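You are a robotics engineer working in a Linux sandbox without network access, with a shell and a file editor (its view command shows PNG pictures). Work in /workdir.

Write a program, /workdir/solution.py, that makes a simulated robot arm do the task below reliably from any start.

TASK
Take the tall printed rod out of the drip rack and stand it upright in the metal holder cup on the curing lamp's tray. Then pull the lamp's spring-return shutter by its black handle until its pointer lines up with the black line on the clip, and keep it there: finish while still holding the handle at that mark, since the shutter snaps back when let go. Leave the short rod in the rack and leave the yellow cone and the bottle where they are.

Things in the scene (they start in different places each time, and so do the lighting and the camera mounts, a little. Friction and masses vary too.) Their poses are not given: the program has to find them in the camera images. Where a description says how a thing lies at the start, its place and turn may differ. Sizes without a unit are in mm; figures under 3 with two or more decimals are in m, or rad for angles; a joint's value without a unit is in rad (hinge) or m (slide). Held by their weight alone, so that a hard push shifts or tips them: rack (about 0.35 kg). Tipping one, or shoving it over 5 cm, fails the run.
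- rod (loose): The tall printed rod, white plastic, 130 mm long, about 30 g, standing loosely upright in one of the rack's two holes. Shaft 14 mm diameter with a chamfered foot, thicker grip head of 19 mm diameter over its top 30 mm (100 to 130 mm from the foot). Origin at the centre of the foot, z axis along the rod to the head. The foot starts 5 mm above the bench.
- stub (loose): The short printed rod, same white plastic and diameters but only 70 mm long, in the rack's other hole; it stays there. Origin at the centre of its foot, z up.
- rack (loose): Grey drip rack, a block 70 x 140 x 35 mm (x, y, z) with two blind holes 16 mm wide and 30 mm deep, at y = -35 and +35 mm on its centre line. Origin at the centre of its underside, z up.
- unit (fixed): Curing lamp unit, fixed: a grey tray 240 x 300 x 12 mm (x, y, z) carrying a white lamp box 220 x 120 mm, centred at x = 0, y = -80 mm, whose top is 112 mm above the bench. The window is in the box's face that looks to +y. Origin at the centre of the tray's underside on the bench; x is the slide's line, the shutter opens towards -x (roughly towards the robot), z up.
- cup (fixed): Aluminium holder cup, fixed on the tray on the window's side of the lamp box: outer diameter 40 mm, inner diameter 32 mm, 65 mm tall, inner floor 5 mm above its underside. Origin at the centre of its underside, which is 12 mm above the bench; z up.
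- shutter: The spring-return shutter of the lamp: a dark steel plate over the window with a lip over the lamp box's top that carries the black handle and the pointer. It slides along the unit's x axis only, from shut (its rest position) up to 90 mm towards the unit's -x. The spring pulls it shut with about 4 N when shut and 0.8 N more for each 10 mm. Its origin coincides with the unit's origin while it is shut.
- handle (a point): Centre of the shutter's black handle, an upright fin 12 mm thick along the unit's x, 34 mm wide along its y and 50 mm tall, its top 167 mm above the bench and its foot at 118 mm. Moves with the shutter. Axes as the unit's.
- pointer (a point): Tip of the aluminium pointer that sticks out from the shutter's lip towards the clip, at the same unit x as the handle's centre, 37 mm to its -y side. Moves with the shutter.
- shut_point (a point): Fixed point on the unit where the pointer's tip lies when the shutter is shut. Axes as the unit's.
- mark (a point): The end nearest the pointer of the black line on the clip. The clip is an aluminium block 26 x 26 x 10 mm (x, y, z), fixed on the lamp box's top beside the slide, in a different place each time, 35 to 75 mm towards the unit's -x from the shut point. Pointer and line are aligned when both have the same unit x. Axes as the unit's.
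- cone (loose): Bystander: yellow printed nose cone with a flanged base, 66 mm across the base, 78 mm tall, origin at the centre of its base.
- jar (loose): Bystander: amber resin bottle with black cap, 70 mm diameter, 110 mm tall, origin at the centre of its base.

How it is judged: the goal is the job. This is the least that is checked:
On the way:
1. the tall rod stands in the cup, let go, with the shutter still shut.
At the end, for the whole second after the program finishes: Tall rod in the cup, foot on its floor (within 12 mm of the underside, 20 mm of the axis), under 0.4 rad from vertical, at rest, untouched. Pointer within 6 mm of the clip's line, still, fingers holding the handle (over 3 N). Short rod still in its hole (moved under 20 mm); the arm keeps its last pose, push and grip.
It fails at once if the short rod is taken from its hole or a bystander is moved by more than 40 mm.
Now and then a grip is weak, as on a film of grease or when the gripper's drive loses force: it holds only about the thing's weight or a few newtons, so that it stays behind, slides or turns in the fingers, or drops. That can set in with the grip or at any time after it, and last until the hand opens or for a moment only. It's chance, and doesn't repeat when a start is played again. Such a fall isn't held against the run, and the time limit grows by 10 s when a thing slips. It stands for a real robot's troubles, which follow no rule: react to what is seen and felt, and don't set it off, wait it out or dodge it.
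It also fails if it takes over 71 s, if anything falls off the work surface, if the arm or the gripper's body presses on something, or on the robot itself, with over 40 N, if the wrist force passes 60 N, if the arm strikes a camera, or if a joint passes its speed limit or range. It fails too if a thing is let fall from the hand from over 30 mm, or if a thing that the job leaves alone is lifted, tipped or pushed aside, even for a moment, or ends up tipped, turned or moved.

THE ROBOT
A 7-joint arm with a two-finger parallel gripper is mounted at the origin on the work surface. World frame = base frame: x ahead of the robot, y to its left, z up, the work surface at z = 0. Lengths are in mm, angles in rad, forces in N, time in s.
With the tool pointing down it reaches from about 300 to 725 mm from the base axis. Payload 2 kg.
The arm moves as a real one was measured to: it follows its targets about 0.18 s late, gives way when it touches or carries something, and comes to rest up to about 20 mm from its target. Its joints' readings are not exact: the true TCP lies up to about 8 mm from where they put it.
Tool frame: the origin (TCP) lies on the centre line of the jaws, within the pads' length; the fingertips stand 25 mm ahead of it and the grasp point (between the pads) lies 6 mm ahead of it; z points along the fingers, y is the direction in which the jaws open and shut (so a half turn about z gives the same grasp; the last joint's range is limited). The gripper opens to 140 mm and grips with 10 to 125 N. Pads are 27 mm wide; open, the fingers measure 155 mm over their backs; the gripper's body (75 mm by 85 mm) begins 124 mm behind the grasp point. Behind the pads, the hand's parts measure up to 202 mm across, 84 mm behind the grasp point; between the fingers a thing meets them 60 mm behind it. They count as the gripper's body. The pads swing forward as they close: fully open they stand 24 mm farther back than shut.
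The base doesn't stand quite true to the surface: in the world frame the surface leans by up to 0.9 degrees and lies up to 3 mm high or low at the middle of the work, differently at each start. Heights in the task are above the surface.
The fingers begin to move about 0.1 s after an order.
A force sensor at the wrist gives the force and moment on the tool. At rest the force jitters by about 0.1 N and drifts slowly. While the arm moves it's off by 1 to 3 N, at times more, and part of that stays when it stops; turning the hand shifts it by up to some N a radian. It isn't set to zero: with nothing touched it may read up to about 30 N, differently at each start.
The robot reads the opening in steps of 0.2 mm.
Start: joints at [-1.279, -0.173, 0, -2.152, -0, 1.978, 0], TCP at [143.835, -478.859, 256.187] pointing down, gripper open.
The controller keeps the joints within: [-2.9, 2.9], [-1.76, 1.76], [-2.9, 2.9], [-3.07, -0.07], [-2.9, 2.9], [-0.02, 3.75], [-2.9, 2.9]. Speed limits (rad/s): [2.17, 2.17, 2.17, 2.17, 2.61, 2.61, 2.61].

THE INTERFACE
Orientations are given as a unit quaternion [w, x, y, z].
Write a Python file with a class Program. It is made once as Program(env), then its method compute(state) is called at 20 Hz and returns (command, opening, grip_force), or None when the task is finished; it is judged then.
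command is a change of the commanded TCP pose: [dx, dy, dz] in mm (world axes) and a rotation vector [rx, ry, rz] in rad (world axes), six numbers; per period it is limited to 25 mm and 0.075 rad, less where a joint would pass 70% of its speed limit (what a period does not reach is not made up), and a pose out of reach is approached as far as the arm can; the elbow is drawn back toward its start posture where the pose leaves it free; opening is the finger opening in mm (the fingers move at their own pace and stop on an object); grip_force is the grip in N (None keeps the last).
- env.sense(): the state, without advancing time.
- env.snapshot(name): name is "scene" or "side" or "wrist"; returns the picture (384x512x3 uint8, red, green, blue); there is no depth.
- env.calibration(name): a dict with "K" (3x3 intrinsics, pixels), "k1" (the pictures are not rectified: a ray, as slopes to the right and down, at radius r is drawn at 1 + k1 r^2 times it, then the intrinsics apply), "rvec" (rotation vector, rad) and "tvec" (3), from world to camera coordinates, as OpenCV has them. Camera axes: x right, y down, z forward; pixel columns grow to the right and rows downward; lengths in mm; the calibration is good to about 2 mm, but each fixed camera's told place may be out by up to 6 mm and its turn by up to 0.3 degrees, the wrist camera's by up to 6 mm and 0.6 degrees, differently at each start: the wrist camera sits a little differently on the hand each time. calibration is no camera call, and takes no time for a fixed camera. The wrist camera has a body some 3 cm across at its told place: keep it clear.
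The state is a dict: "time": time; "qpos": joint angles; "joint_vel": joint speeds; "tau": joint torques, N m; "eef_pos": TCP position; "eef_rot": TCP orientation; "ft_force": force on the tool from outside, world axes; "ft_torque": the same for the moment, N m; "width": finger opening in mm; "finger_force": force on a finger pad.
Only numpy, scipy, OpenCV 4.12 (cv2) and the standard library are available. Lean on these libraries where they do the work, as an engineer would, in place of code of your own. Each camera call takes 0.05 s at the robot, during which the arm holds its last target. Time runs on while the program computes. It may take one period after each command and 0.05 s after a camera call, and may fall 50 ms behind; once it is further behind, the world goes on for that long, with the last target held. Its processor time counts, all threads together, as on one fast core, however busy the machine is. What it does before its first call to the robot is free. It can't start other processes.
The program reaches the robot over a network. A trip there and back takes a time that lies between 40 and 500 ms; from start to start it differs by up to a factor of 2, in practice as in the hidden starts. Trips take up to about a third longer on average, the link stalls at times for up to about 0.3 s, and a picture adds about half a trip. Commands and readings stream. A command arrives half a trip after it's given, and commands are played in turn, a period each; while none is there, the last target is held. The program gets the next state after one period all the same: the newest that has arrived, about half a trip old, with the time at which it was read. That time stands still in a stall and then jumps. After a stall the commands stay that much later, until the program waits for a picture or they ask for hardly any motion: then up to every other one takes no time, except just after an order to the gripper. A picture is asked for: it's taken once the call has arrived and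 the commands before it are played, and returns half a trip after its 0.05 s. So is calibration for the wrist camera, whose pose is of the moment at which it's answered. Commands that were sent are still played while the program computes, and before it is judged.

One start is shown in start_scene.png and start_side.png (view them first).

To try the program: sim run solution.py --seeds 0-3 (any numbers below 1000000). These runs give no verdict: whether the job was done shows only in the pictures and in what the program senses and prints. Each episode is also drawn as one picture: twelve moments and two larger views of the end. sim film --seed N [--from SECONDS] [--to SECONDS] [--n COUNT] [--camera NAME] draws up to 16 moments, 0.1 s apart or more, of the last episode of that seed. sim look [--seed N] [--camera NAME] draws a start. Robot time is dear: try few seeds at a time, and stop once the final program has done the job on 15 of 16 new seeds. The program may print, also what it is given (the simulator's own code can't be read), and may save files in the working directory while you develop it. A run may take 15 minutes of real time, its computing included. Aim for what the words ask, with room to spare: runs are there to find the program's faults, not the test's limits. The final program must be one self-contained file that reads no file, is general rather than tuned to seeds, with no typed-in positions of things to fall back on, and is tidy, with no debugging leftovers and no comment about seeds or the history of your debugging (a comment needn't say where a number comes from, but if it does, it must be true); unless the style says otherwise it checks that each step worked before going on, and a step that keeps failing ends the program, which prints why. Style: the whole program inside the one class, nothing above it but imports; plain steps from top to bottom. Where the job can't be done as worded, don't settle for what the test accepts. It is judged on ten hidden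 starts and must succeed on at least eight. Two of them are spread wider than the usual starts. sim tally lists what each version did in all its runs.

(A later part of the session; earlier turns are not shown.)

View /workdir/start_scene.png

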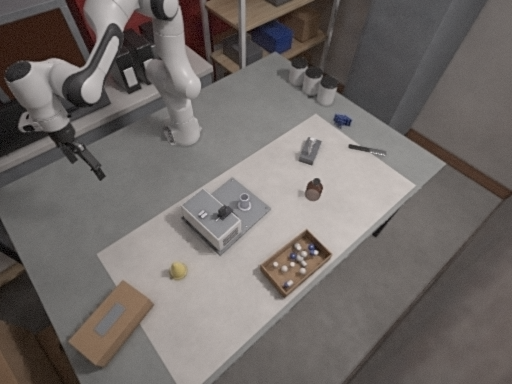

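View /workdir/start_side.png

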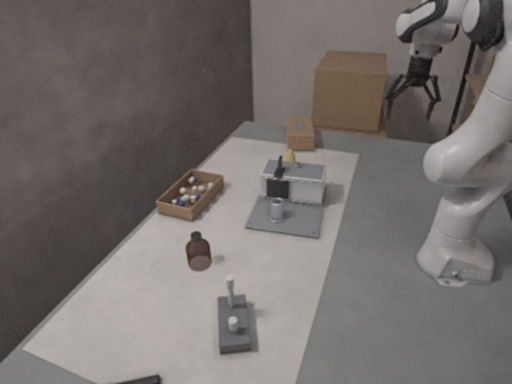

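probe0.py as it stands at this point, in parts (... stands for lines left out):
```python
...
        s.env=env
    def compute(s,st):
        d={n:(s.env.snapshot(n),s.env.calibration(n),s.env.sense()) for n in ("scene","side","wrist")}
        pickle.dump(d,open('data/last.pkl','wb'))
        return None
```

```bash
cd /workdir; cat > devtail.py <<'E'


import pickle, sys, time
Base = Program
class Program(Base):
    def __init__(s, env):
        s.L = dict(log=[], looks=[], fits=[], ev=[]); np.set_printoptions(precision=2, suppress=True, linewidth=200)
        s.where = ''
        super().__init__(env)
    def stack(s):
        g, out = s.steps, []
        while g is not None and hasattr(g, 'gi_code'):
            out.append(g.gi_code.co_name); g = g.gi_yieldfrom
        return '/'.join(out[1:])
    def inject(s, r): return r
    def compute(s, st):
        try: r = super().compute(st)
        except Exception:
            import traceback; print(traceback.format_exc()); r = None
        s.where = s.stack()
        if r is not None: r = s.inject(r)
        s.L['log'].append((st, s.goal.copy(), s.turn.as_quat(), s.trim.copy(), s.opening, s.where))
        if r is None or len(s.L['log']) % 40 == 0:
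            pickle.dump(s.L, open('data/last.pkl', 'wb'))
        return r
    def look(s, name, *a, **k):
        env = s.env; got = []
        class E:
            def snapshot(_, n): got.append(env.snapshot(n)); return got[-1]
            def __getattr__(_, n): return getattr(env, n)
        s.env = E(); v = super().look(name, *a, **k); s.env = env
        v.idx = len(s.L['looks'])
        s.L['looks'].append(dict(name=name, rgb=got[-1], K=v.K, k1=v.k1, axes=v.axes, eye=v.eye, st=s.state, by=sys._getframe(1).f_code.co_name, mount=dict(vars(s.mount))))
        return v
    def locate(s, views, e, g, *a, **k):
        r = super().locate(views, e, g, *a, **k)
        by = sys._getframe(1).f_code.co_name
        s.L['fits'].append(dict(t=s.state['time'], by=by, guess=np.array(g), pose=r[0].copy(), score=r[1], uv=[(v.idx, s.project(v, s.place(r[0], e[:, :3]))) for v in views]))
        return r
E
cat > go.sh <<'E'
#!/bin/bash
# usage: go.sh seeds...   (INJ=file adds a fault injector)
cat solution.py devtail.py $INJ > dev.py
for s in "$@"; do sim run dev.py --seeds $s | grep -v '^1 run'; mv data/last.pkl data/r$s$TAG.pkl; done
E
chmod +x go.sh
cat > show.py <<'E'
from lib import *
import sys
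ims=[]
for s in sys.argv[1:]:
    L=pickle.load(open(f'data/r{s}.pkl','rb'))
    I=[cv2.resize(l['rgb'][...,::-1],None,fx=2,fy=2,interpolation=cv2.INTER_CUBIC) for l in L['looks']]
    for f in L['fits']:
        print('%.1f'%f['t'],f['by'],f['pose'],f['pose']-f['guess'],'%.2f'%f['score'])
        for i,uv in f['uv']:
            for u in uv: cv2.circle(I[i],tuple(np.rint(u*2+.5).astype(int).tolist()),1,(0,0,255),-1)
    for im,l in list(zip(I,L['looks']))[3:]:
        im=im[60:560,262:762].copy() if l['name']=='wrist' else cv2.resize(im,(500,375)); cv2.putText(im,'%s %.1f %s'%(s,l['st']['time'],l['by']),(5,15),0,.5,(255,0,0),1); ims.append(im)
cv2.imwrite('m.png',mont(ims,4))
E
cat > tr.py <<'E'
from lib import *
import sys
L=pickle.load(open(f'data/r{sys.argv[1]}.pkl','rb'))
a,b,k=float(sys.argv[2]),float(sys.argv[3]),int(sys.argv[4])
np.set_printoptions(precision=1,floatmode='fixed')
f0=L['log'][0][0]['ft_force']
for st,g,q,tr,op,w in L['log'][::k]:
    if a<=st['time']<=b: print('%.2f'%st['time'],g,'e',st['eef_pos']-g,np.degrees((R.from_quat(st['eef_rot'],scalar_first=True)*R.from_quat(q).inv()).as_rotvec()),'tr',tr[:3],'F',st['ft_force']-f0,'w%.1f f%.0f'%(st['width'],st['finger_force']),w[-28:])
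E
./go.sh 0; python3 show.py 0; python3 tr.py 0 8 60 4
```

View /workdir/m.png

```text
seed 0: ran (48.75 s, 0.53 s of it while the program computed)
  peaks (forces smoothed over 0.04 s; joint_speed as a share of its limit): {'wrist_N': 6.87, 'joint_speed': 0.27}
  printed:
    gap -28.661870278643594
    gap -0.5897452907750914
seed 0 drawn, picture: /workdir/pics/film_25_0.png
0.2 calibrate_wrist_camera [ 2.25 -1.24 -1.4  -0.01] [ 2.25 -1.24 -1.4  -0.01] 0.77
0.6 survey [544.14 -20.65   0.    -0.26] [ 44.14 -20.65   0.    -0.26] 0.36
0.6 survey [464.92 276.81   0.    -0.39] [-35.08 276.81   0.    -0.39] 0.61
7.3 inspect_unit [554.85 -36.33   6.77  -0.27] [ 10.71 -15.68   6.77  -0.  ] 0.40
7.3 inspect_unit [590.39  55.49  18.77  -0.27] [17.05 24.31  0.    0.  ] 0.56
7.3 find_mark [ 484.32 -142.47    6.77   -0.27] [-28.94   7.92   0.     0.  ] 0.00
11.7 inspect_rack [473.44 268.4   16.44  -0.33] [ 8.53 -8.41 16.44  0.06] 0.48
11.7 <genexpr> [477.82 298.14 151.44  -0.33] [-6.8  -3.42  0.    0.  ] 0.24
11.7 <genexpr> [461.11 236.87  91.44  -0.33] [-1.15  1.63  0.    0.  ] 0.30
11.7 <genexpr> [460.66 239.3  151.44  -0.33] [-1.61  4.06  0.    0.  ] 0.62
11.7 <genexpr> [483.25 303.12  91.44  -0.33] [-1.38  1.56  0.    0.  ] 0.68
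15.2 take_rod_from_rack [459.15 235.31 151.44   2.82] [-3.11  0.07  0.    0.  ] 0.55
25.3 stand_rod_in_cup [589.64  56.89  18.77  -0.27] [-0.74  1.4   0.    0.  ] 0.48
38.5 grip_handle [551.14 -35.12   3.57  -0.25] [-3.71  1.21 -3.2   0.02] 0.37
42.4 find_mark [ 537.74 -156.58    3.57   -0.25] [26.24 -6.71  0.    0.  ] 0.32
42.4 pull_to_mark [ 578.63 -112.33    3.57   -0.25] [ 1.77 -0.45  0.    0.  ] 0.17
46.2 find_mark [ 536.77 -156.33    3.57   -0.25] [25.28 -6.46  0.    0.  ] 0.30
46.2 pull_to_mark [ 550.46 -105.13    3.57   -0.25] [ 2.92 -0.75  0.    0.  ] 0.48
8.11 [519.0 246.8 246.2] e [ 35.3 -99.4  25.6] [0.1 1.3 1.2] tr [-5.7  3.2  2.9] F [-0.7 -2.1  1.2] w139.9 f0 inspect_rack/look_from/move
8.31 [501.3 299.6 233.0] e [ 29.3 -86.6  23.9] [0.2 1.2 1.2] tr [-5.7  3.2  2.8] F [-0.6 -1.8 -0.5] w139.9 f0 inspect_rack/look_from/move
8.52 [490.2 332.9 224.7] e [ 12.6 -57.6  20.0] [0.4 1.0 1.2] tr [-5.6  3.3  2.7] F [-2.0  0.6  0.1] w139.9 f0 inspect_rack/look_from/move
8.71 [487.6 340.7 222.7] e [ -3.8 -22.3  11.1] [0.7 1.1 1.0] tr [-4.7  3.3  2.0] F [-1.1 -1.6  1.3] w139.9 f0 t_rack/look_from/settle/wait
8.91 [487.6 340.7 222.7] e [-13.7  -0.9   1.0] [0.6 1.2 1.0] tr [-1.7  3.4  1.1] F [-1.3 -1.0 -0.3] w139.9 f0 t_rack/look_from/settle/wait
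9.12 [487.6 340.7 222.7] e [-12.4   0.6  -1.5] [0.5 1.0 0.8] tr [1.8 2.9 1.7] F [-1.1 -1.6  0.1] w139.9 f0 nspect_rack/look_from/settle
9.32 [487.6 340.7 222.7] e [-7.5 -2.0 -0.6] [0.3 0.5 0.3] tr [5.3 3.4 2.1] F [-0.7 -1.5 -0.2] w139.9 f0 nspect_rack/look_from/settle
9.51 [487.6 340.7 222.7] e [-4.6 -2.0  0.3] [ 0.1  0.1 -0.0] tr [7.8 4.4 2.1] F [-1.0 -1.2 -0.2] w139.9 f0 nspect_rack/look_from/settle
9.71 [487.6 340.7 222.7] e [-2.0 -1.0  0.7] [-0.0 -0.2 -0.2] tr [9.1 5.0 1.9] F [-0.9 -1.4 -0.2] w139.9 f0 nspect_rack/look_from/settle
9.92 [487.6 340.7 222.7] e [0.5 0.1 0.3] [-0.0 -0.2 -0.2] tr [9.2 5.1 1.6] F [-0.9 -1.1 -0.1] w139.9 f0 nspect_rack/look_from/settle
10.11 [487.6 340.7 222.7] e [ 2.1  0.5 -0.2] [-0.1 -0.3 -0.2] tr [8.5 4.9 1.6] F [-0.8 -1.3  0.0] w139.9 f0 nspect_rack/look_from/settle
10.31 [487.6 340.7 222.7] e [ 2.7  0.5 -0.5] [-0.1 -0.3 -0.3] tr [7.4 4.7 1.8] F [-0.7 -1.5 -0.1] w139.9 f0 nspect_rack/look_from/settle
10.52 [487.6 340.7 222.7] e [ 2.8  0.3 -0.7] [-0.2 -0.4 -0.3] tr [6.2 4.5 2.1] F [-0.8 -1.2  0.0] w139.9 f0 nspect_rack/look_from/settle
10.71 [487.6 340.7 222.7] e [ 2.9  0.1 -0.8] [-0.3 -0.4 -0.3] tr [5.0 4.5 2.4] F [-0.8 -1.4  0.1] w139.9 f0 nspect_rack/look_from/settle
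10.91 [487.6 340.7 222.7] e [ 3.0 -0.1 -0.9] [-0.4 -0.4 -0.3] tr [3.7 4.5 2.8] F [-0.5 -1.3  0.0] w139.9 f0 nspect_rack/look_from/settle
11.12 [487.6 340.7 222.7] e [ 3.1 -0.3 -1.0] [-0.4 -0.5 -0.3] tr [2.3 4.6 3.2] F [-1.0 -1.4 -0.1] w139.9 f0 nspect_rack/look_from/settle
11.32 [487.6 340.7 222.7] e [ 3.2 -0.5 -1.0] [-0.5 -0.5 -0.3] tr [0.9 4.7 3.6] F [-1.0 -1.4 -0.1] w139.9 f0 nspect_rack/look_from/settle
11.52 [487.3 339.7 222.5] e [ 3.0  1.2 -0.8] [-0.3 -0.4 -0.4] tr [-0.4  4.7  4.1] F [-0.9 -1.3 -0.2] w139.9 f0 take_rod_from_rack/move
11.97 [482.0 317.3 216.9] e [ 7.6 24.7  4.6] [-0.1 -0.2 -0.6] tr [-1.0  4.3  4.5] F [-0.6 -1.1 -0.1] w139.1 f0 take_rod_from_rack/move
12.16 [472.5 277.7 207.0] e [18.3 60.5 13.8] [-0.1 -0.0 -0.4] tr [-1.2  4.2  4.5] F [-0.3  0.1 -0.4] w92.6 f0 take_rod_from_rack/move
12.36 [464.4 244.1 198.7] e [22.5 67.6 14.6] [-0.6  0.7 -0.1] tr [-1.5  3.8  4.5] F [ 0.4  0.8 -0.8] w70.1 f0 take_rod_from_rack/move
12.57 [462.3 235.2 196.4] e [16.7 33.2  7.1] [-0.8  1.0 -0.1] tr [-2.3  3.0  4.4] F [-0.8  0.5 -0.2] w70.1 f0 ke_rod_from_rack/settle/wait
12.76 [462.3 235.2 196.4] e [7.3 4.4 2.5] [-0.7  1.0 -0.3] tr [-5.2  0.8  3.6] F [-1.2 -2.6  0.1] w70.1 f0 ke_rod_from_rack/settle/wait
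12.96 [462.3 235.2 196.4] e [ 1.0 -1.3  2.1] [-0.4  0.7 -0.3] tr [-6.4  1.0  2.7] F [-0.6 -1.6  0.5] w70.1 f0 take_rod_from_rack/settle
13.17 [462.3 235.2 196.4] e [-1.6 -2.2  0.6] [-0.2  0.3 -0.2] tr [-6.1  1.8  2.1] F [-0.8 -1.3  0.3] w70.1 f0 take_rod_from_rack/settle
13.37 [462.3 235.2 196.4] e [-2.4 -2.4 -0.6] [ 0.0  0.0 -0.1] tr [-5.2  2.9  2.2] F [-0.9 -1.2 -0.1] w70.1 f0 take_rod_from_rack/settle
13.56 [462.3 235.2 196.4] e [-2.1 -2.2 -0.8] [ 0.1 -0.1 -0.0] tr [-4.2  3.9  2.5] F [-0.9 -1.3  0.0] w70.1 f0 take_rod_from_rack/settle
13.76 [462.3 235.2 196.4] e [-1.8 -2.0 -0.7] [ 0.1 -0.2 -0.0] tr [-3.4  4.8  2.8] F [-0.8 -1.3 -0.0] w70.1 f0 take_rod_from_rack/settle
13.96 [462.3 235.2 196.4] e [-1.8 -2.0 -0.7] [ 0.1 -0.2 -0.0] tr [-2.6  5.7  3.2] F [-1.0 -1.3  0.3] w70.1 f0 take_rod_from_rack/settle
14.16 [462.3 235.2 196.4] e [-2.0 -1.7 -0.7] [ 0.1 -0.2  0.0] tr [-1.8  6.5  3.5] F [-0.7 -1.2  0.0] w70.1 f0 take_rod_from_rack/settle
14.37 [462.3 235.2 196.4] e [-2.2 -1.2 -0.7] [ 0.1 -0.2  0.1] tr [-0.8  7.1  3.8] F [-0.9 -1.3  0.1] w70.1 f0 take_rod_from_rack/settle
14.57 [462.3 235.2 196.4] e [-2.3 -1.0 -0.7] [ 0.1 -0.2  0.1] tr [0.2 7.6 4.1] F [-0.7 -1.4  0.2] w70.1 f0 take_rod_from_rack/settle
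14.76 [462.3 235.2 196.4] e [-2.2 -0.8 -0.5] [ 0.1 -0.2  0.1] tr [1.2 7.9 4.4] F [-0.8 -1.4 -0.0] w70.1 f0 take_rod_from_rack/settle
14.96 [462.2 235.2 196.0] e [-1.3 -0.4  1.0] [ 0.2 -0.3  0.1] tr [1.8 8.1 4.2] F [-0.8 -1.3  0.1] w70.1 f0 take_rod_from_rack/move
15.36 [461.7 235.2 185.4] e [ 0.4  0.2 12.9] [ 0.3 -0.5  0.1] tr [1.9 8.0 3.5] F [-0.7 -1.5 -0.0] w69.1 f0 take_rod_from_rack/move
15.56 [460.7 235.3 165.4] e [ 1.0 -0.0 30.9] [ 0.2 -0.3  0.1] tr [1.9 8.0 3.0] F [-0.8 -1.9  0.5] w45.0 f0 take_rod_from_rack/move
15.75 [459.7 235.3 145.5] e [ 3.0  0.7 40.4] [0.0 0.1 0.1] tr [1.9 8.0 2.1] F [ 0.3 -1.5  0.7] w45.0 f0 take_rod_from_rack/move
15.95 [459.2 235.3 134.9] e [ 4.2  1.6 28.5] [-0.0  0.2  0.2] tr [1.4 7.7 0.7] F [-0.5 -0.8 -0.2] w45.0 f0 take_rod_from_rack/move
16.15 [459.2 235.3 134.4] e [2.9 1.3 7.9] [-0.2  0.4  0.2] tr [ 0.3  7.2 -1.3] F [-0.2 -1.2 -1.0] w45.0 f0 ke_rod_from_rack/settle/wait
16.36 [459.2 235.3 134.4] e [ 1.8  0.9 -1.2] [-0.2  0.5  0.2] tr [-0.6  6.8 -1.5] F [-0.5 -1.5 -0.3] w45.0 f0 take_rod_from_rack/settle
16.56 [459.2 235.3 134.4] e [ 2.0  1.0 -2.3] [-0.1  0.4  0.2] tr [-1.4  6.4 -0.7] F [-0.8 -1.4  0.0] w45.0 f0 take_rod_from_rack/settle
16.76 [459.2 235.3 134.4] e [ 2.2  1.1 -3.2] [-0.1  0.2  0.2] tr [-2.3  5.9  0.6] F [-0.9 -1.1  0.1] w45.0 f0 take_rod_from_rack/settle
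16.95 [459.2 235.3 134.4] e [ 2.2  1.2 -3.7] [-0.0  0.2  0.2] tr [-3.3  5.4  2.1] F [-0.6 -1.4 -0.0] w45.0 f0 take_rod_from_rack/settle
17.16 [459.2 235.3 134.4] e [ 1.9  1.0 -3.1] [-0.0  0.1  0.2] tr [-4.2  4.9  3.6] F [-0.8 -1.0  0.2] w45.0 f0 take_rod_from_rack/settle
17.35 [459.2 235.3 134.4] e [ 1.4  0.7 -1.5] [ 0.1 -0.0  0.2] tr [-4.9  4.6  4.6] F [-0.7 -1.4 -0.4] w45.0 f0 take_rod_from_rack/settle
17.56 [459.2 235.3 134.4] e [0.7 0.4 0.1] [ 0.1 -0.1  0.2] tr [-5.3  4.3  4.8] F [-0.9 -1.2 -0.5] w45.0 f0 take_rod_from_rack/settle
17.95 [459.2 235.3 134.4] e [-0.1 -0.0  0.9] [ 0.1 -0.2  0.2] tr [-5.4  4.3  4.5] F [-0.8 -1.0 -0.0] w45.0 f0 ake_rod_from_rack/close/wait
18.14 [459.2 235.3 134.4] e [-0.2 -0.1  0.8] [ 0.1 -0.2  0.2] tr [-5.3  4.3  4.1] F [-0.7 -1.3  0.1] w36.2 f0 take_rod_from_rack/close
18.34 [459.2 235.3 134.4] e [-0.2 -0.1  0.8] [ 0.1 -0.2  0.2] tr [-5.2  4.4  3.8] F [-0.7 -1.3 -0.1] w31.0 f0 take_rod_from_rack/close
18.54 [459.2 235.3 134.4] e [-0.2 -0.1  0.8] [ 0.1 -0.2  0.2] tr [-5.1  4.4  3.4] F [-0.7 -1.2 -0.1] w23.1 f0 ake_rod_from_rack/close/wait
18.74 [459.2 235.3 134.4] e [-0.2  0.0  1.0] [ 0.1 -0.2  0.3] tr [-5.0  4.4  3.0] F [-1.0 -1.4  0.4] w16.3 f34 ake_rod_from_rack/close/wait
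18.94 [459.2 235.3 134.4] e [-0.3  0.1  1.0] [ 0.1 -0.2  0.3] tr [-4.9  4.4  2.6] F [-0.6 -1.4 -0.3] w17.9 f7 ake_rod_from_rack/close/wait
19.34 [459.2 235.3 136.0] e [-0.4  0.0 -0.7] [ 0.1 -0.2  0.1] tr [-4.7  4.4  2.2] F [-0.7 -1.2 -0.2] w18.6 f1 take_rod_from_rack/move
19.54 [459.2 235.3 140.3] e [-0.4  0.0 -5.0] [ 0.1 -0.2  0.1] tr [-4.6  4.4  1.9] F [-0.7 -1.3  0.0] w18.6 f1 take_rod_from_rack/move
19.75 [459.2 235.3 146.8] e [ -0.4   0.0 -11.5] [ 0.1 -0.2  0.0] tr [-4.4  4.4  2.3] F [-0.7 -1.3 -0.1] w18.6 f1 take_rod_from_rack/move
19.94 [459.2 235.3 154.4] e [  0.0   0.2 -17.9] [ 0.2 -0.3 -0.0] tr [-4.3  4.3  4.1] F [-0.9 -1.4 -0.5] w18.6 f1 take_rod_from_rack/move
20.15 [459.2 235.3 162.1] e [  1.3   0.9 -19.0] [ 0.4 -0.6 -0.0] tr [-4.6  4.1  6.6] F [-0.6 -1.9 -0.1] w18.4 f1 take_rod_from_rack/move
20.34 [459.2 235.3 168.6] e [  1.3   0.8 -15.3] [ 0.3 -0.6 -0.0] tr [-5.1  3.8  8.7] F [-0.6 -1.5 -0.4] w17.9 f1 take_rod_from_rack/move
20.55 [459.2 235.3 172.9] e [ 1.0  0.7 -8.6] [ 0.3 -0.4 -0.0] tr [-5.5  3.5  9.6] F [-0.9 -1.5 -0.2] w17.4 f1 take_rod_from_rack/move
20.74 [459.2 235.3 174.4] e [ 0.7  0.6 -2.5] [ 0.2 -0.3 -0.0] tr [-5.8  3.3  9.6] F [-1.3 -1.4 -0.5] w0.0 f0 take_rod_from_rack/move
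20.95 [459.2 235.3 189.5] e [  0.4   0.5 -13.5] [ 0.1 -0.2 -0.0] tr [-6.0  3.1  8.9] F [-0.9 -1.3  0.1] w0.0 f0 take_rod_from_rack/move
21.14 [459.2 235.3 223.3] e [ -0.3   0.1 -45.0] [-0.0  0.1 -0.0] tr [-6.0  3.1  8.7] F [-0.8 -0.8 -0.8] w0.0 f0 take_rod_from_rack/move
21.34 [459.2 235.3 250.5] e [ -0.4   0.0 -52.9] [-0.2  0.5 -0.0] tr [-6.0  3.1  9.1] F [-0.4 -1.6 -0.6] w0.0 f0 take_rod_from_rack/move
21.55 [459.2 235.3 254.4] e [  0.4   0.5 -18.8] [-0.1  0.3 -0.0] tr [-6.0  3.0 10.0] F [-2.2 -0.3  0.9] w0.0 f0 ke_rod_from_rack/settle/wait
21.74 [459.2 235.3 254.4] e [0.6 0.6 4.5] [ 0.1 -0.2 -0.0] tr [-6.2  2.8  9.5] F [-0.7 -1.0  1.2] w0.0 f0 ke_rod_from_rack/settle/wait
21.95 [459.9 234.6 254.4] e [-0.4  1.2  6.9] [ 0.2 -0.2 -0.0] tr [-6.4  2.5  6.6] F [-0.7 -1.2 -0.1] w0.0 f0 stand_rod_in_cup/move
22.33 [476.3 217.5 252.9] e [-17.1  18.2   8.0] [ 0.1 -0.2 -0.0] tr [-6.4  2.4  4.6] F [-0.6 -1.0  0.1] w0.0 f0 stand_rod_in_cup/move
22.53 [509.6 182.9 249.9] e [-49.4  50.2   9.2] [ 0.1  0.0 -0.3] tr [-6.4  2.3  4.2] F [-1.3  0.0  0.3] w0.0 f0 stand_rod_in_cup/move
22.74 [549.2 141.7 246.3] e [-74.1  67.9   8.2] [ 0.1  0.5 -1.3] tr [-6.1  2.1  4.1] F [-2.4 -0.1  1.4] w0.0 f0 stand_rod_in_cup/move
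22.94 [582.5 107.1 243.3] e [-71.7  60.1   8.7] [ 0.2  0.4 -1.5] tr [-5.9  2.0  4.0] F [-2.3  0.3  0.9] w0.0 f0 stand_rod_in_cup/move
23.13 [598.9  90.0 241.8] e [-49.5  34.8   6.4] [-0.1  0.1 -1.6] tr [-5.5  1.8  3.8] F [-0.3 -1.2  1.0] w0.0 f0 stand_rod_in_cup/move
23.33 [599.6  89.3 241.8] e [-18.4   5.1   1.3] [-0.6 -0.3 -1.6] tr [-3.7  2.0  3.4] F [-0.1 -1.6  0.3] w0.0 f0 stand_rod_in_cup/settle/wait
23.53 [599.6  89.3 241.8] e [-4.7 -3.9 -2.2] [-0.8 -0.2 -1.5] tr [-0.8  3.3  4.0] F [-0.2 -1.2 -0.7] w0.0 f0 stand_rod_in_cup/settle
23.73 [599.6  89.3 241.8] e [-2.0 -1.4 -1.3] [-0.7 -0.1 -1.0] tr [0.4 4.4 4.8] F [-0.9 -1.3  0.1] w0.0 f0 stand_rod_in_cup/settle
23.93 [599.6  89.3 241.8] e [-0.3  0.9  1.0] [-0.4 -0.1 -0.3] tr [0.8 4.3 4.7] F [-0.4 -1.4 -0.2] w0.0 f0 stand_rod_in_cup/settle
24.14 [599.6  89.3 241.8] e [0.9 1.0 1.6] [-0.1 -0.0  0.1] tr [0.5 3.8 4.1] F [-0.7 -1.3  0.1] w0.0 f0 stand_rod_in_cup/settle
24.33 [599.6  89.3 241.8] e [1.3 0.5 1.0] [0.0 0.0 0.2] tr [-0.0  3.5  3.5] F [-0.7 -1.5  0.2] w0.0 f0 stand_rod_in_cup/settle
24.53 [599.6  89.3 241.8] e [1.3 0.2 0.5] [0.1 0.1 0.2] tr [-0.6  3.4  3.2] F [-0.8 -1.5  0.1] w0.0 f0 stand_rod_in_cup/settle
24.74 [599.6  89.3 241.8] e [1.2 0.5 0.4] [0.2 0.1 0.2] tr [-1.1  3.2  3.0] F [-1.0 -1.5  0.1] w0.0 f0 stand_rod_in_cup/settle
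24.94 [599.6  89.3 241.8] e [1.2 0.8 0.4] [0.2 0.1 0.3] tr [-1.6  2.9  2.9] F [-0.8 -1.2 -0.2] w0.0 f0 stand_rod_in_cup/settle
25.32 [599.1  87.4 240.9] e [1.6 3.1 1.2] [0.3 0.1 0.3] tr [-2.1  2.5  2.7] F [-0.8 -1.2  0.0] w0.0 f0 stand_rod_in_cup/move
25.52 [595.2  75.0 235.2] e [ 5.5 15.4  6.9] [0.3 0.1 0.3] tr [-2.5  2.1  2.6] F [-0.7 -1.2 -0.1] w0.0 f0 stand_rod_in_cup/move
25.73 [590.9  61.0 228.7] e [ 9.6 25.3 12.4] [ 0.3  0.3 -0.1] tr [-2.9  1.6  2.3] F [-1.5 -0.6  0.6] w0.0 f0 stand_rod_in_cup/move
25.93 [589.6  56.9 226.8] e [ 5.9 14.8  6.1] [ 0.2  1.3 -0.4] tr [-3.7  0.4  1.8] F [-0.6 -1.4  0.1] w0.0 f0 stand_rod_in_cup/settle/wait
26.13 [589.6  56.9 226.8] e [ 1.6  1.8 -1.5] [ 0.2  1.8 -0.5] tr [-4.5 -0.8  2.0] F [-0.3 -2.0 -0.6] w0.0 f0 stand_rod_in_cup/settle/wait
26.33 [589.6  56.9 226.8] e [ 0.3 -0.5 -2.8] [ 0.3  1.5 -0.5] tr [-4.8 -0.6  3.2] F [-0.5 -1.5 -0.1] w0.0 f0 stand_rod_in_cup/settle
26.52 [589.6  56.9 226.8] e [-0.5  0.5 -1.3] [ 0.4  0.9 -0.3] tr [-4.7 -0.7  4.0] F [-0.7 -0.9 -0.3] w0.0 f0 stand_rod_in_cup/settle
26.73 [589.6  56.9 226.8] e [-1.3  2.0  0.3] [ 0.5  0.3 -0.1] tr [-4.2 -1.3  4.1] F [-0.9 -1.4  0.0] w0.0 f0 stand_rod_in_cup/settle
26.92 [589.6  56.9 226.8] e [-1.8  1.9  1.0] [ 0.4 -0.1  0.1] tr [-3.5 -2.2  3.7] F [-0.8 -1.2 -0.1] w0.0 f0 stand_rod_in_cup/settle
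26.92 [589.6  56.9 226.8] e [-1.8  1.9  1.0] [ 0.4 -0.1  0.1] tr [-2.7 -3.1  3.3] F [-0.8 -1.2 -0.1] w0.0 f0 stand_rod_in_cup/settle
27.33 [589.6  56.9 226.8] e [-1.8  0.7  0.7] [ 0.2 -0.2  0.2] tr [-1.9 -3.4  2.9] F [-0.6 -1.1 -0.3] w0.0 f0 stand_rod_in_cup/settle
27.52 [589.6  56.9 226.8] e [-1.8  0.0  0.7] [ 0.0 -0.3  0.2] tr [-1.1 -3.6  2.6] F [-0.5 -1.0  0.0] w0.0 f0 stand_rod_in_cup/settle
27.73 [589.6  56.9 226.8] e [-1.7 -0.7  0.7] [-0.1 -0.3  0.3] tr [-0.4 -3.4  2.3] F [-0.8 -1.1 -0.2] w0.0 f0 stand_rod_in_cup/settle
27.93 [589.6  56.9 226.8] e [-1.7 -1.1  0.7] [-0.1 -0.3  0.3] tr [ 0.4 -2.9  2.0] F [-0.9 -1.3  0.0] w0.0 f0 stand_rod_in_cup/settle
28.12 [589.6  56.9 226.8] e [-1.7 -1.1  0.7] [-0.1 -0.3  0.3] tr [ 1.1 -2.4  1.7] F [-0.7 -1.0 -0.1] w0.0 f0 stand_rod_in_cup/settle
28.33 [589.6  56.9 226.8] e [-1.7 -1.1  0.7] [-0.1 -0.3  0.3] tr [ 1.8 -2.0  1.4] F [-0.7 -1.1 -0.1] w0.0 f0 stand_rod_in_cup/settle
28.53 [589.6  56.9 226.8] e [-1.7 -0.9  0.7] [-0.0 -0.3  0.3] tr [ 2.6 -1.5  1.1] F [-0.7 -1.2  0.1] w0.0 f0 stand_rod_in_cup/settle
28.73 [589.6  56.9 226.5] e [-1.7 -0.7  0.9] [-0.0 -0.3  0.3] tr [ 3.3 -1.2  0.9] F [-0.8 -1.1  0.1] w0.0 f0 stand_rod_in_cup/move
29.33 [589.6  56.9 221.0] e [-2.0 -0.4  4.7] [-0.0 -0.1  0.3] tr [ 4.2 -1.0  1.3] F [-0.7 -1.3  0.1] w0.0 f0 stand_rod_in_cup/move
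29.54 [589.6  56.9 209.4] e [-2.2 -0.5 15.3] [-0.0  0.0  0.3] tr [ 4.9 -0.9  1.5] F [-0.9 -0.8  0.1] w0.0 f0 stand_rod_in_cup/move
29.73 [589.6  56.9 194.3] e [-1.7 -0.6 25.3] [-0.1  0.3  0.3] tr [ 5.4 -0.8  1.0] F [-1.2 -1.1  0.2] w0.0 f0 stand_rod_in_cup/move
29.94 [589.6  56.9 179.2] e [ 2.2 -0.5 28.0] [-0.1  0.2  0.3] tr [ 5.2 -0.7  0.1] F [-0.3 -0.5 -0.1] w0.0 f0 stand_rod_in_cup/move
30.14 [589.6  56.9 167.5] e [ 3.7 -0.5 22.2] [-0.1  0.3  0.3] tr [ 4.5 -0.6 -0.8] F [-1.3 -1.5  0.9] w0.0 f0 stand_rod_in_cup/move
30.34 [589.6  56.9 162.0] e [ 3.3 -0.6 11.8] [-0.2  0.3  0.3] tr [ 3.5 -0.4 -2.5] F [-0.5 -1.2 -0.9] w0.0 f0 stand_rod_in_cup/move
30.54 [589.6  56.9 158.8] e [ 2.5 -0.7  8.7] [-0.2  0.4  0.3] tr [ 2.4 -0.1 -2.6] F [-0.6 -1.4  0.4] w0.0 f0 stand_rod_in_cup/touch_down
30.74 [589.6  56.9 154.8] e [ 2.0 -0.7  8.2] [-0.1  0.2  0.3] tr [ 1.5  0.1 -2.6] F [-1.2 -0.7  0.1] w0.0 f0 stand_rod_in_cup/touch_down
30.93 [589.6  56.9 150.8] e [ 0.9 -0.7  7.6] [-0.1  0.1  0.3] tr [ 0.9  0.4 -2.6] F [-0.8 -1.4  0.4] w0.0 f0 stand_rod_in_cup/touch_down
31.13 [589.6  56.9 146.8] e [ 0.0 -0.7  7.7] [-0.1 -0.0  0.3] tr [ 0.8  0.7 -2.6] F [-0.7 -1.6  0.2] w0.0 f0 stand_rod_in_cup/touch_down
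31.34 [589.6  56.9 142.8] e [-1.0 -0.6  7.9] [-0.1 -0.1  0.2] tr [ 1.0  1.0 -2.6] F [-0.9 -1.3  0.3] w0.0 f0 stand_rod_in_cup/touch_down
31.53 [589.6  56.9 138.8] e [-1.5 -0.5  8.2] [-0.1 -0.2  0.1] tr [ 1.6  1.2 -2.6] F [-0.5 -1.1  0.5] w0.0 f0 stand_rod_in_cup/touch_down
31.73 [589.6  56.9 134.8] e [-1.6 -0.4  8.3] [-0.1 -0.1 -0.0] tr [ 2.3  1.3 -2.6] F [-0.7 -0.8  0.5] w0.0 f0 stand_rod_in_cup/touch_down
31.94 [589.6  56.9 130.8] e [-1.2 -0.3  8.1] [-0.1 -0.1 -0.1] tr [ 2.8  1.5 -2.6] F [-0.8 -1.4 -0.1] w0.0 f0 stand_rod_in_cup/touch_down
32.14 [589.6  56.9 126.8] e [-0.6 -0.3  8.1] [-0.1 -0.0 -0.1] tr [ 3.2  1.6 -2.6] F [-1.1 -1.1  0.5] w0.0 f0 stand_rod_in_cup/touch_down
32.33 [589.6  56.9 122.8] e [ 0.0 -0.3  8.2] [-0.1  0.0 -0.1] tr [ 3.3  1.7 -2.6] F [-0.8 -1.5 -0.3] w0.0 f0 stand_rod_in_cup/touch_down
32.54 [589.6  56.9 118.8] e [ 0.6 -0.3  8.0] [-0.1  0.0 -0.1] tr [ 3.1  1.9 -2.6] F [-0.8 -1.2  0.4] w0.0 f0 stand_rod_in_cup/touch_down
32.74 [589.6  56.9 123.8] e [ 0.9 -0.2 -1.0] [-0.1  0.0 -0.1] tr [ 2.8  2.0 -2.6] F [-0.5 -0.9  0.4] w0.0 f0 d_rod_in_cup/touch_down/wait
32.93 [589.6  56.9 123.8] e [ 0.9 -0.2 -4.9] [-0.1  0.0 -0.1] tr [ 2.4  2.1 -2.6] F [-0.7 -1.7  0.1] w0.0 f0 d_rod_in_cup/touch_down/wait
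33.48 [589.6  56.9 123.8] e [ 0.7 -0.1 -7.0] [-0.1  0.1 -0.1] tr [2.0 2.1 0.4] F [-0.7 -1.0  0.0] w0.0 f0 stand_rod_in_cup/wait
33.69 [589.6  56.9 123.8] e [ 0.8 -0.1 -6.9] [-0.1  0.0 -0.1] tr [1.7 2.1 3.5] F [-0.9 -1.0 -0.0] w36.9 f0 stand_rod_in_cup/wait
33.89 [589.6  56.9 123.8] e [ 1.3  0.0 -5.5] [-0.0 -0.1 -0.1] tr [1.3 2.1 6.3] F [-0.6 -1.6  0.4] w59.9 f0 stand_rod_in_cup/wait
34.08 [589.6  56.9 139.2] e [  2.3   0.2 -17.9] [-0.0 -0.4 -0.1] tr [0.6 2.1 7.7] F [-0.6 -1.4  0.4] w59.9 f0 stand_rod_in_cup/move
34.28 [589.6  56.9 176.3] e [  3.9   0.4 -50.6] [ 0.0 -0.8 -0.1] tr [0.2 2.1 7.9] F [-1.1 -1.3 -0.7] w59.9 f0 stand_rod_in_cup/move
34.49 [589.6  56.9 213.4] e [  4.7   0.7 -66.0] [ 0.1 -0.9 -0.1] tr [0.0 2.0 8.2] F [-0.4 -1.4 -1.1] w59.9 f0 stand_rod_in_cup/move
34.68 [589.6  56.9 228.8] e [  5.0   0.9 -40.7] [ 0.2 -1.0 -0.1] tr [-0.4  2.0  8.8] F [-0.6 -1.5  0.4] w59.9 f0 stand_rod_in_cup/move
34.88 [589.6  56.9 228.8] e [ 4.3  1.0 -3.3] [ 0.2 -1.3 -0.1] tr [-1.8  1.7  9.2] F [-1.0  0.2  2.0] w59.9 f0 stand_rod_in_cup/settle/wait
35.09 [589.6  56.9 228.8] e [3.1 0.9 6.7] [ 0.3 -1.4 -0.1] tr [-3.4  1.2  6.8] F [-0.2 -1.7 -0.3] w59.9 f0 stand_rod_in_cup/settle
35.28 [589.6  56.9 228.8] e [-0.1  0.6  5.7] [ 0.2 -0.8 -0.1] tr [-3.9  0.9  4.2] F [-1.1 -1.2  0.4] w59.9 f0 stand_rod_in_cup/settle
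35.48 [589.6  56.9 228.8] e [-2.4  0.4  3.5] [ 0.2 -0.3 -0.1] tr [-3.2  0.7  2.2] F [-1.0 -1.6  0.3] w59.9 f0 stand_rod_in_cup/settle
35.88 [588.7  40.6 228.8] e [-2.5 16.5 -1.9] [ 0.1  0.3 -0.1] tr [-2.0  0.6  2.7] F [-0.9 -1.3 -0.1] w59.9 f0 grip_handle/move
36.08 [586.4  -2.1 228.8] e [ 0.5 56.6 -1.8] [ 0.1  0.2 -0.3] tr [-1.6  0.6  2.9] F [-0.9  0.1  0.5] w70.1 f0 grip_handle/move
36.27 [583.5 -54.8 228.8] e [ 5.0 87.4 -1.8] [ 0.1  0.2 -1.0] tr [-1.6  0.4  2.9] F [-1.3  0.0  0.5] w70.1 f0 grip_handle/move
36.48 [581.2 -97.5 228.8] e [ 7.9 75.5 -1.6] [-0.2  0.2 -1.2] tr [-1.7  0.1  3.0] F [ 0.6 -1.3 -0.1] w70.1 f0 grip_handle/move
36.68 [ 580.3 -113.8  228.8] e [ 4.0 35.5 -1.5] [-0.4  0.2 -1.3] tr [-1.9 -0.0  3.1] F [-0.2 -2.5 -1.1] w70.1 f0 grip_handle/move
36.88 [ 580.3 -113.8  228.8] e [-1.4  2.2 -1.3] [-0.5  0.3 -1.4] tr [-1.7  0.4  3.5] F [-1.8 -3.0 -0.0] w70.1 f0 grip_handle/settle/wait
37.08 [ 580.3 -113.8  228.8] e [-2.4 -3.9 -1.0] [-0.5  0.2 -1.2] tr [-0.7  2.0  4.0] F [-0.8 -1.6  0.2] w70.1 f0 grip_handle/settle
37.28 [ 580.3 -113.8  228.8] e [-1.4 -1.2 -0.6] [-0.5  0.2 -0.6] tr [0.1 3.0 4.3] F [-0.6 -1.5 -0.3] w70.1 f0 grip_handle/settle
37.48 [ 580.3 -113.8  228.8] e [-0.5  0.7  0.0] [-0.4  0.1 -0.1] tr [0.5 3.0 4.4] F [-0.8 -1.5 -0.2] w70.1 f0 grip_handle/settle
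37.67 [ 580.3 -113.8  228.8] e [-0.1  0.8  0.4] [-0.4  0.1  0.2] tr [0.6 2.6 4.3] F [-0.8 -1.5  0.1] w70.1 f0 grip_handle/settle
37.88 [ 580.3 -113.8  228.8] e [-0.1 -0.0  0.5] [-0.3  0.0  0.3] tr [0.6 2.5 4.1] F [-0.8 -1.3  0.1] w70.1 f0 grip_handle/settle
38.08 [ 580.3 -113.8  228.8] e [-0.2 -0.5  0.5] [-0.1 -0.0  0.2] tr [0.7 2.7 3.8] F [-0.8 -1.1  0.1] w70.1 f0 grip_handle/settle
38.28 [ 580.3 -113.8  228.3] e [-0.2 -0.5  0.8] [ 0.0 -0.0  0.1] tr [0.8 2.9 3.7] F [-0.7 -1.2 -0.2] w70.1 f0 grip_handle/move
38.67 [ 579.9 -113.5  218.1] e [ 0.2 -0.4 10.7] [ 0.1 -0.0  0.1] tr [0.9 3.0 3.6] F [-0.7 -1.2 -0.1] w70.1 f0 grip_handle/move
38.87 [ 579.2 -113.0  198.4] e [ 0.7 -0.6 28.8] [0.1 0.1 0.1] tr [1.0 3.0 3.5] F [-1.0 -1.1  0.5] w70.1 f0 grip_handle/move
39.07 [ 578.4 -112.5  177.6] e [-0.5 -0.5 39.9] [0.3 1.0 0.2] tr [1.1 2.9 2.7] F [-1.0 -0.7  0.8] w70.1 f0 grip_handle/move
39.27 [ 578.0 -112.2  164.4] e [-0.0 -0.5 31.9] [0.3 1.4 0.2] tr [1.3 2.9 1.5] F [-0.8 -1.0 -1.0] w70.1 f0 grip_handle/move
39.47 [ 577.9 -112.1  162.6] e [-0.5 -0.2 11.4] [0.3 1.4 0.2] tr [ 1.5  2.9 -0.4] F [-1.9 -0.7 -0.2] w70.1 f0 grip_handle/settle/wait
39.67 [ 577.9 -112.1  162.6] e [-0.9 -0.0 -0.2] [0.3 1.3 0.2] tr [ 1.9  2.9 -1.0] F [-0.8 -1.2 -0.2] w70.1 f0 grip_handle/settle/wait
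39.87 [ 577.9 -112.1  162.6] e [ 0.8 -0.3 -2.6] [0.2 0.8 0.2] tr [ 1.9  3.0 -0.1] F [-0.7 -1.4  0.1] w70.1 f0 grip_handle/settle
40.07 [ 577.9 -112.1  162.6] e [ 2.8 -0.7 -3.9] [0.1 0.3 0.2] tr [0.9 3.3 1.4] F [-1.0 -1.2 -0.2] w70.1 f0 grip_handle/settle
40.27 [ 577.9 -112.1  162.6] e [ 3.6 -0.7 -4.3] [0.1 0.1 0.2] tr [-0.6  3.6  3.3] F [-0.9 -1.2  0.1] w70.1 f0 grip_handle/settle
40.48 [ 577.9 -112.1  162.6] e [ 2.7 -0.4 -2.8] [ 0.1 -0.1  0.2] tr [-2.0  3.8  4.8] F [-0.5 -1.3 -0.1] w70.1 f0 grip_handle/settle
40.67 [ 577.9 -112.1  162.6] e [ 1.6  0.0 -0.5] [ 0.1 -0.2  0.2] tr [-2.9  3.9  5.5] F [-0.6 -1.5 -0.1] w70.1 f0 grip_handle/settle
40.87 [ 577.9 -112.1  162.6] e [0.6 0.4 1.0] [ 0.1 -0.3  0.2] tr [-3.2  3.8  5.2] F [-0.9 -1.0 -0.0] w70.1 f0 grip_handle/close/wait
41.27 [ 577.9 -112.1  162.6] e [-0.2  0.6  1.0] [ 0.1 -0.3  0.2] tr [-3.2  3.5  4.7] F [-0.6 -1.2 -0.2] w69.1 f0 grip_handle/close
41.47 [ 577.9 -112.1  162.6] e [-0.2  0.7  1.0] [ 0.2 -0.3  0.2] tr [-3.1  3.2  4.3] F [-0.5 -1.2 -0.1] w25.4 f0 grip_handle/close
41.67 [ 577.9 -112.1  162.6] e [-0.2  0.7  0.9] [ 0.2 -0.3  0.2] tr [-3.0  2.9  3.9] F [-0.5 -1.2 -0.2] w17.1 f0 grip_handle/close
41.87 [ 577.9 -112.1  162.6] e [-0.9  0.9  1.0] [ 0.2 -0.2  0.3] tr [-2.8  2.5  3.5] F [-1.9 -1.8  5.6] w10.5 f43 grip_handle/close/wait
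42.07 [ 577.9 -112.1  162.6] e [-0.9  1.0  1.1] [ 0.2 -0.3  0.3] tr [-2.4  2.1  3.0] F [-0.6 -1.8  0.9] w10.0 f60 grip_handle/close/wait
42.46 [ 575.7 -111.6  162.6] e [1.3 0.4 1.1] [ 0.2 -0.3  0.2] tr [-2.0  1.9  2.9] F [-0.7 -2.1  0.8] w10.0 f60 pull_to_mark/move
42.67 [ 567.4 -109.5  162.6] e [ 9.6 -1.7  1.1] [ 0.2 -0.3  0.2] tr [-1.6  1.8  2.9] F [-0.8 -2.1  1.0] w10.0 f60 pull_to_mark/move
42.86 [ 557.1 -106.8  162.6] e [19.8 -4.3  1.1] [ 0.2 -0.3  0.2] tr [-2.2  2.0  2.9] F [ 2.0 -2.5  0.2] w10.0 f60 pull_to_mark/move
43.06 [ 550.1 -105.0  162.6] e [25.7 -5.8  1.1] [ 0.2 -0.6  0.3] tr [-4.4  2.5  2.9] F [ 4.4 -2.9  1.0] w10.0 f59 pull_to_mark/move
43.26 [ 549.1 -104.8  162.6] e [19.2 -4.1  1.1] [ 0.2 -0.7  0.3] tr [-7.6  3.3  2.9] F [ 4.8 -3.7  0.1] w10.0 f59 pull_to_mark/settle/wait
43.46 [ 549.1 -104.8  162.6] e [11.5 -2.1  1.1] [ 0.2 -0.8  0.3] tr [-11.2   4.3   2.9] F [ 5.0 -3.6 -0.9] w10.0 f59 pull_to_mark/settle/wait
43.66 [ 549.1 -104.8  162.6] e [ 7.1 -1.0  1.0] [ 0.3 -0.8  0.3] tr [-14.5   5.1   2.9] F [ 5.3 -3.8 -0.2] w10.0 f59 pull_to_mark/settle
43.86 [ 549.1 -104.8  162.6] e [ 4.1 -0.3  1.0] [ 0.3 -0.8  0.3] tr [-16.8   5.7   2.9] F [ 5.3 -3.9 -0.4] w10.0 f59 pull_to_mark/settle
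44.06 [ 549.1 -104.8  162.6] e [1.4 0.4 1.0] [ 0.3 -0.9  0.4] tr [-17.7   5.9   2.9] F [ 5.7 -4.2 -0.6] w10.0 f59 pull_to_mark/settle
44.26 [ 549.1 -104.8  162.6] e [-0.5  0.9  1.0] [ 0.3 -0.9  0.4] tr [-17.6   5.9   2.9] F [ 5.9 -3.9 -0.9] w10.0 f59 pull_to_mark/settle
44.46 [ 549.1 -104.8  162.6] e [-1.3  1.1  1.0] [ 0.3 -0.9  0.4] tr [-17.1   5.8   2.9] F [ 5.6 -3.7 -0.9] w10.0 f59 pull_to_mark/settle
44.66 [ 549.1 -104.8  162.6] e [-1.4  1.1  1.0] [ 0.3 -0.9  0.4] tr [-16.4   5.6   2.9] F [ 5.8 -3.8 -0.8] w10.0 f59 pull_to_mark/settle
44.86 [ 549.1 -104.8  162.6] e [-1.4  1.1  1.0] [ 0.3 -0.9  0.4] tr [-15.7   5.4   2.9] F [ 5.6 -3.9 -0.6] w10.0 f59 pull_to_mark/settle
45.06 [ 549.1 -104.8  162.6] e [-1.4  1.1  1.0] [ 0.3 -0.9  0.4] tr [-15.0   5.2   2.9] F [ 5.4 -3.8 -0.5] w10.0 f59 pull_to_mark/settle
45.27 [ 549.1 -104.8  162.6] e [-1.4  1.1  1.0] [ 0.3 -0.9  0.4] tr [-14.3   5.1   2.9] F [ 5.4 -3.7 -0.6] w10.0 f59 pull_to_mark/settle
45.47 [ 549.1 -104.8  162.6] e [-1.4  1.1  1.0] [ 0.3 -0.9  0.4] tr [-13.6   4.9   2.9] F [ 5.3 -3.8 -0.7] w10.0 f59 pull_to_mark/settle
45.67 [ 549.1 -104.8  162.6] e [-1.4  1.1  1.0] [ 0.3 -0.9  0.4] tr [-12.9   4.7   2.9] F [ 5.2 -3.7 -0.6] w10.0 f59 pull_to_mark/settle
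45.86 [ 549.1 -104.8  162.6] e [-1.4  1.1  1.0] [ 0.3 -0.9  0.4] tr [-12.2   4.5   2.9] F [ 5.2 -3.7 -0.6] w10.0 f59 pull_to_mark/settle
46.26 [ 549.1 -104.8  162.6] e [-1.4  1.1  1.1] [ 0.3 -0.9  0.4] tr [-11.9   4.4   2.9] F [ 5.3 -3.8 -0.6] w10.0 f59 pull_to_mark/wait
46.46 [ 549.1 -104.8  162.6] e [-1.4  1.1  1.0] [ 0.3 -0.9  0.4] tr [-11.9   4.4   2.9] F [ 5.2 -3.7 -0.6] w10.0 f59 pull_to_mark/wait
46.66 [ 549.1 -104.8  162.6] e [-1.4  1.1  1.0] [ 0.3 -0.9  0.4] tr [-11.9   4.4   2.9] F [ 5.3 -3.7 -0.6] w10.0 f59 pull_to_mark/wait
46.86 [ 549.1 -104.8  162.6] e [-1.4  1.1  1.0] [ 0.3 -0.9  0.4] tr [-11.9   4.4   2.9] F [ 5.3 -3.7 -0.5] w10.0 f59 pull_to_mark/wait
47.06 [ 549.1 -104.8  162.6] e [-1.4  1.1  1.0] [ 0.3 -0.9  0.4] tr [-11.9   4.4   2.9] F [ 5.1 -3.6 -0.7] w10.0 f59 pull_to_mark/wait
```

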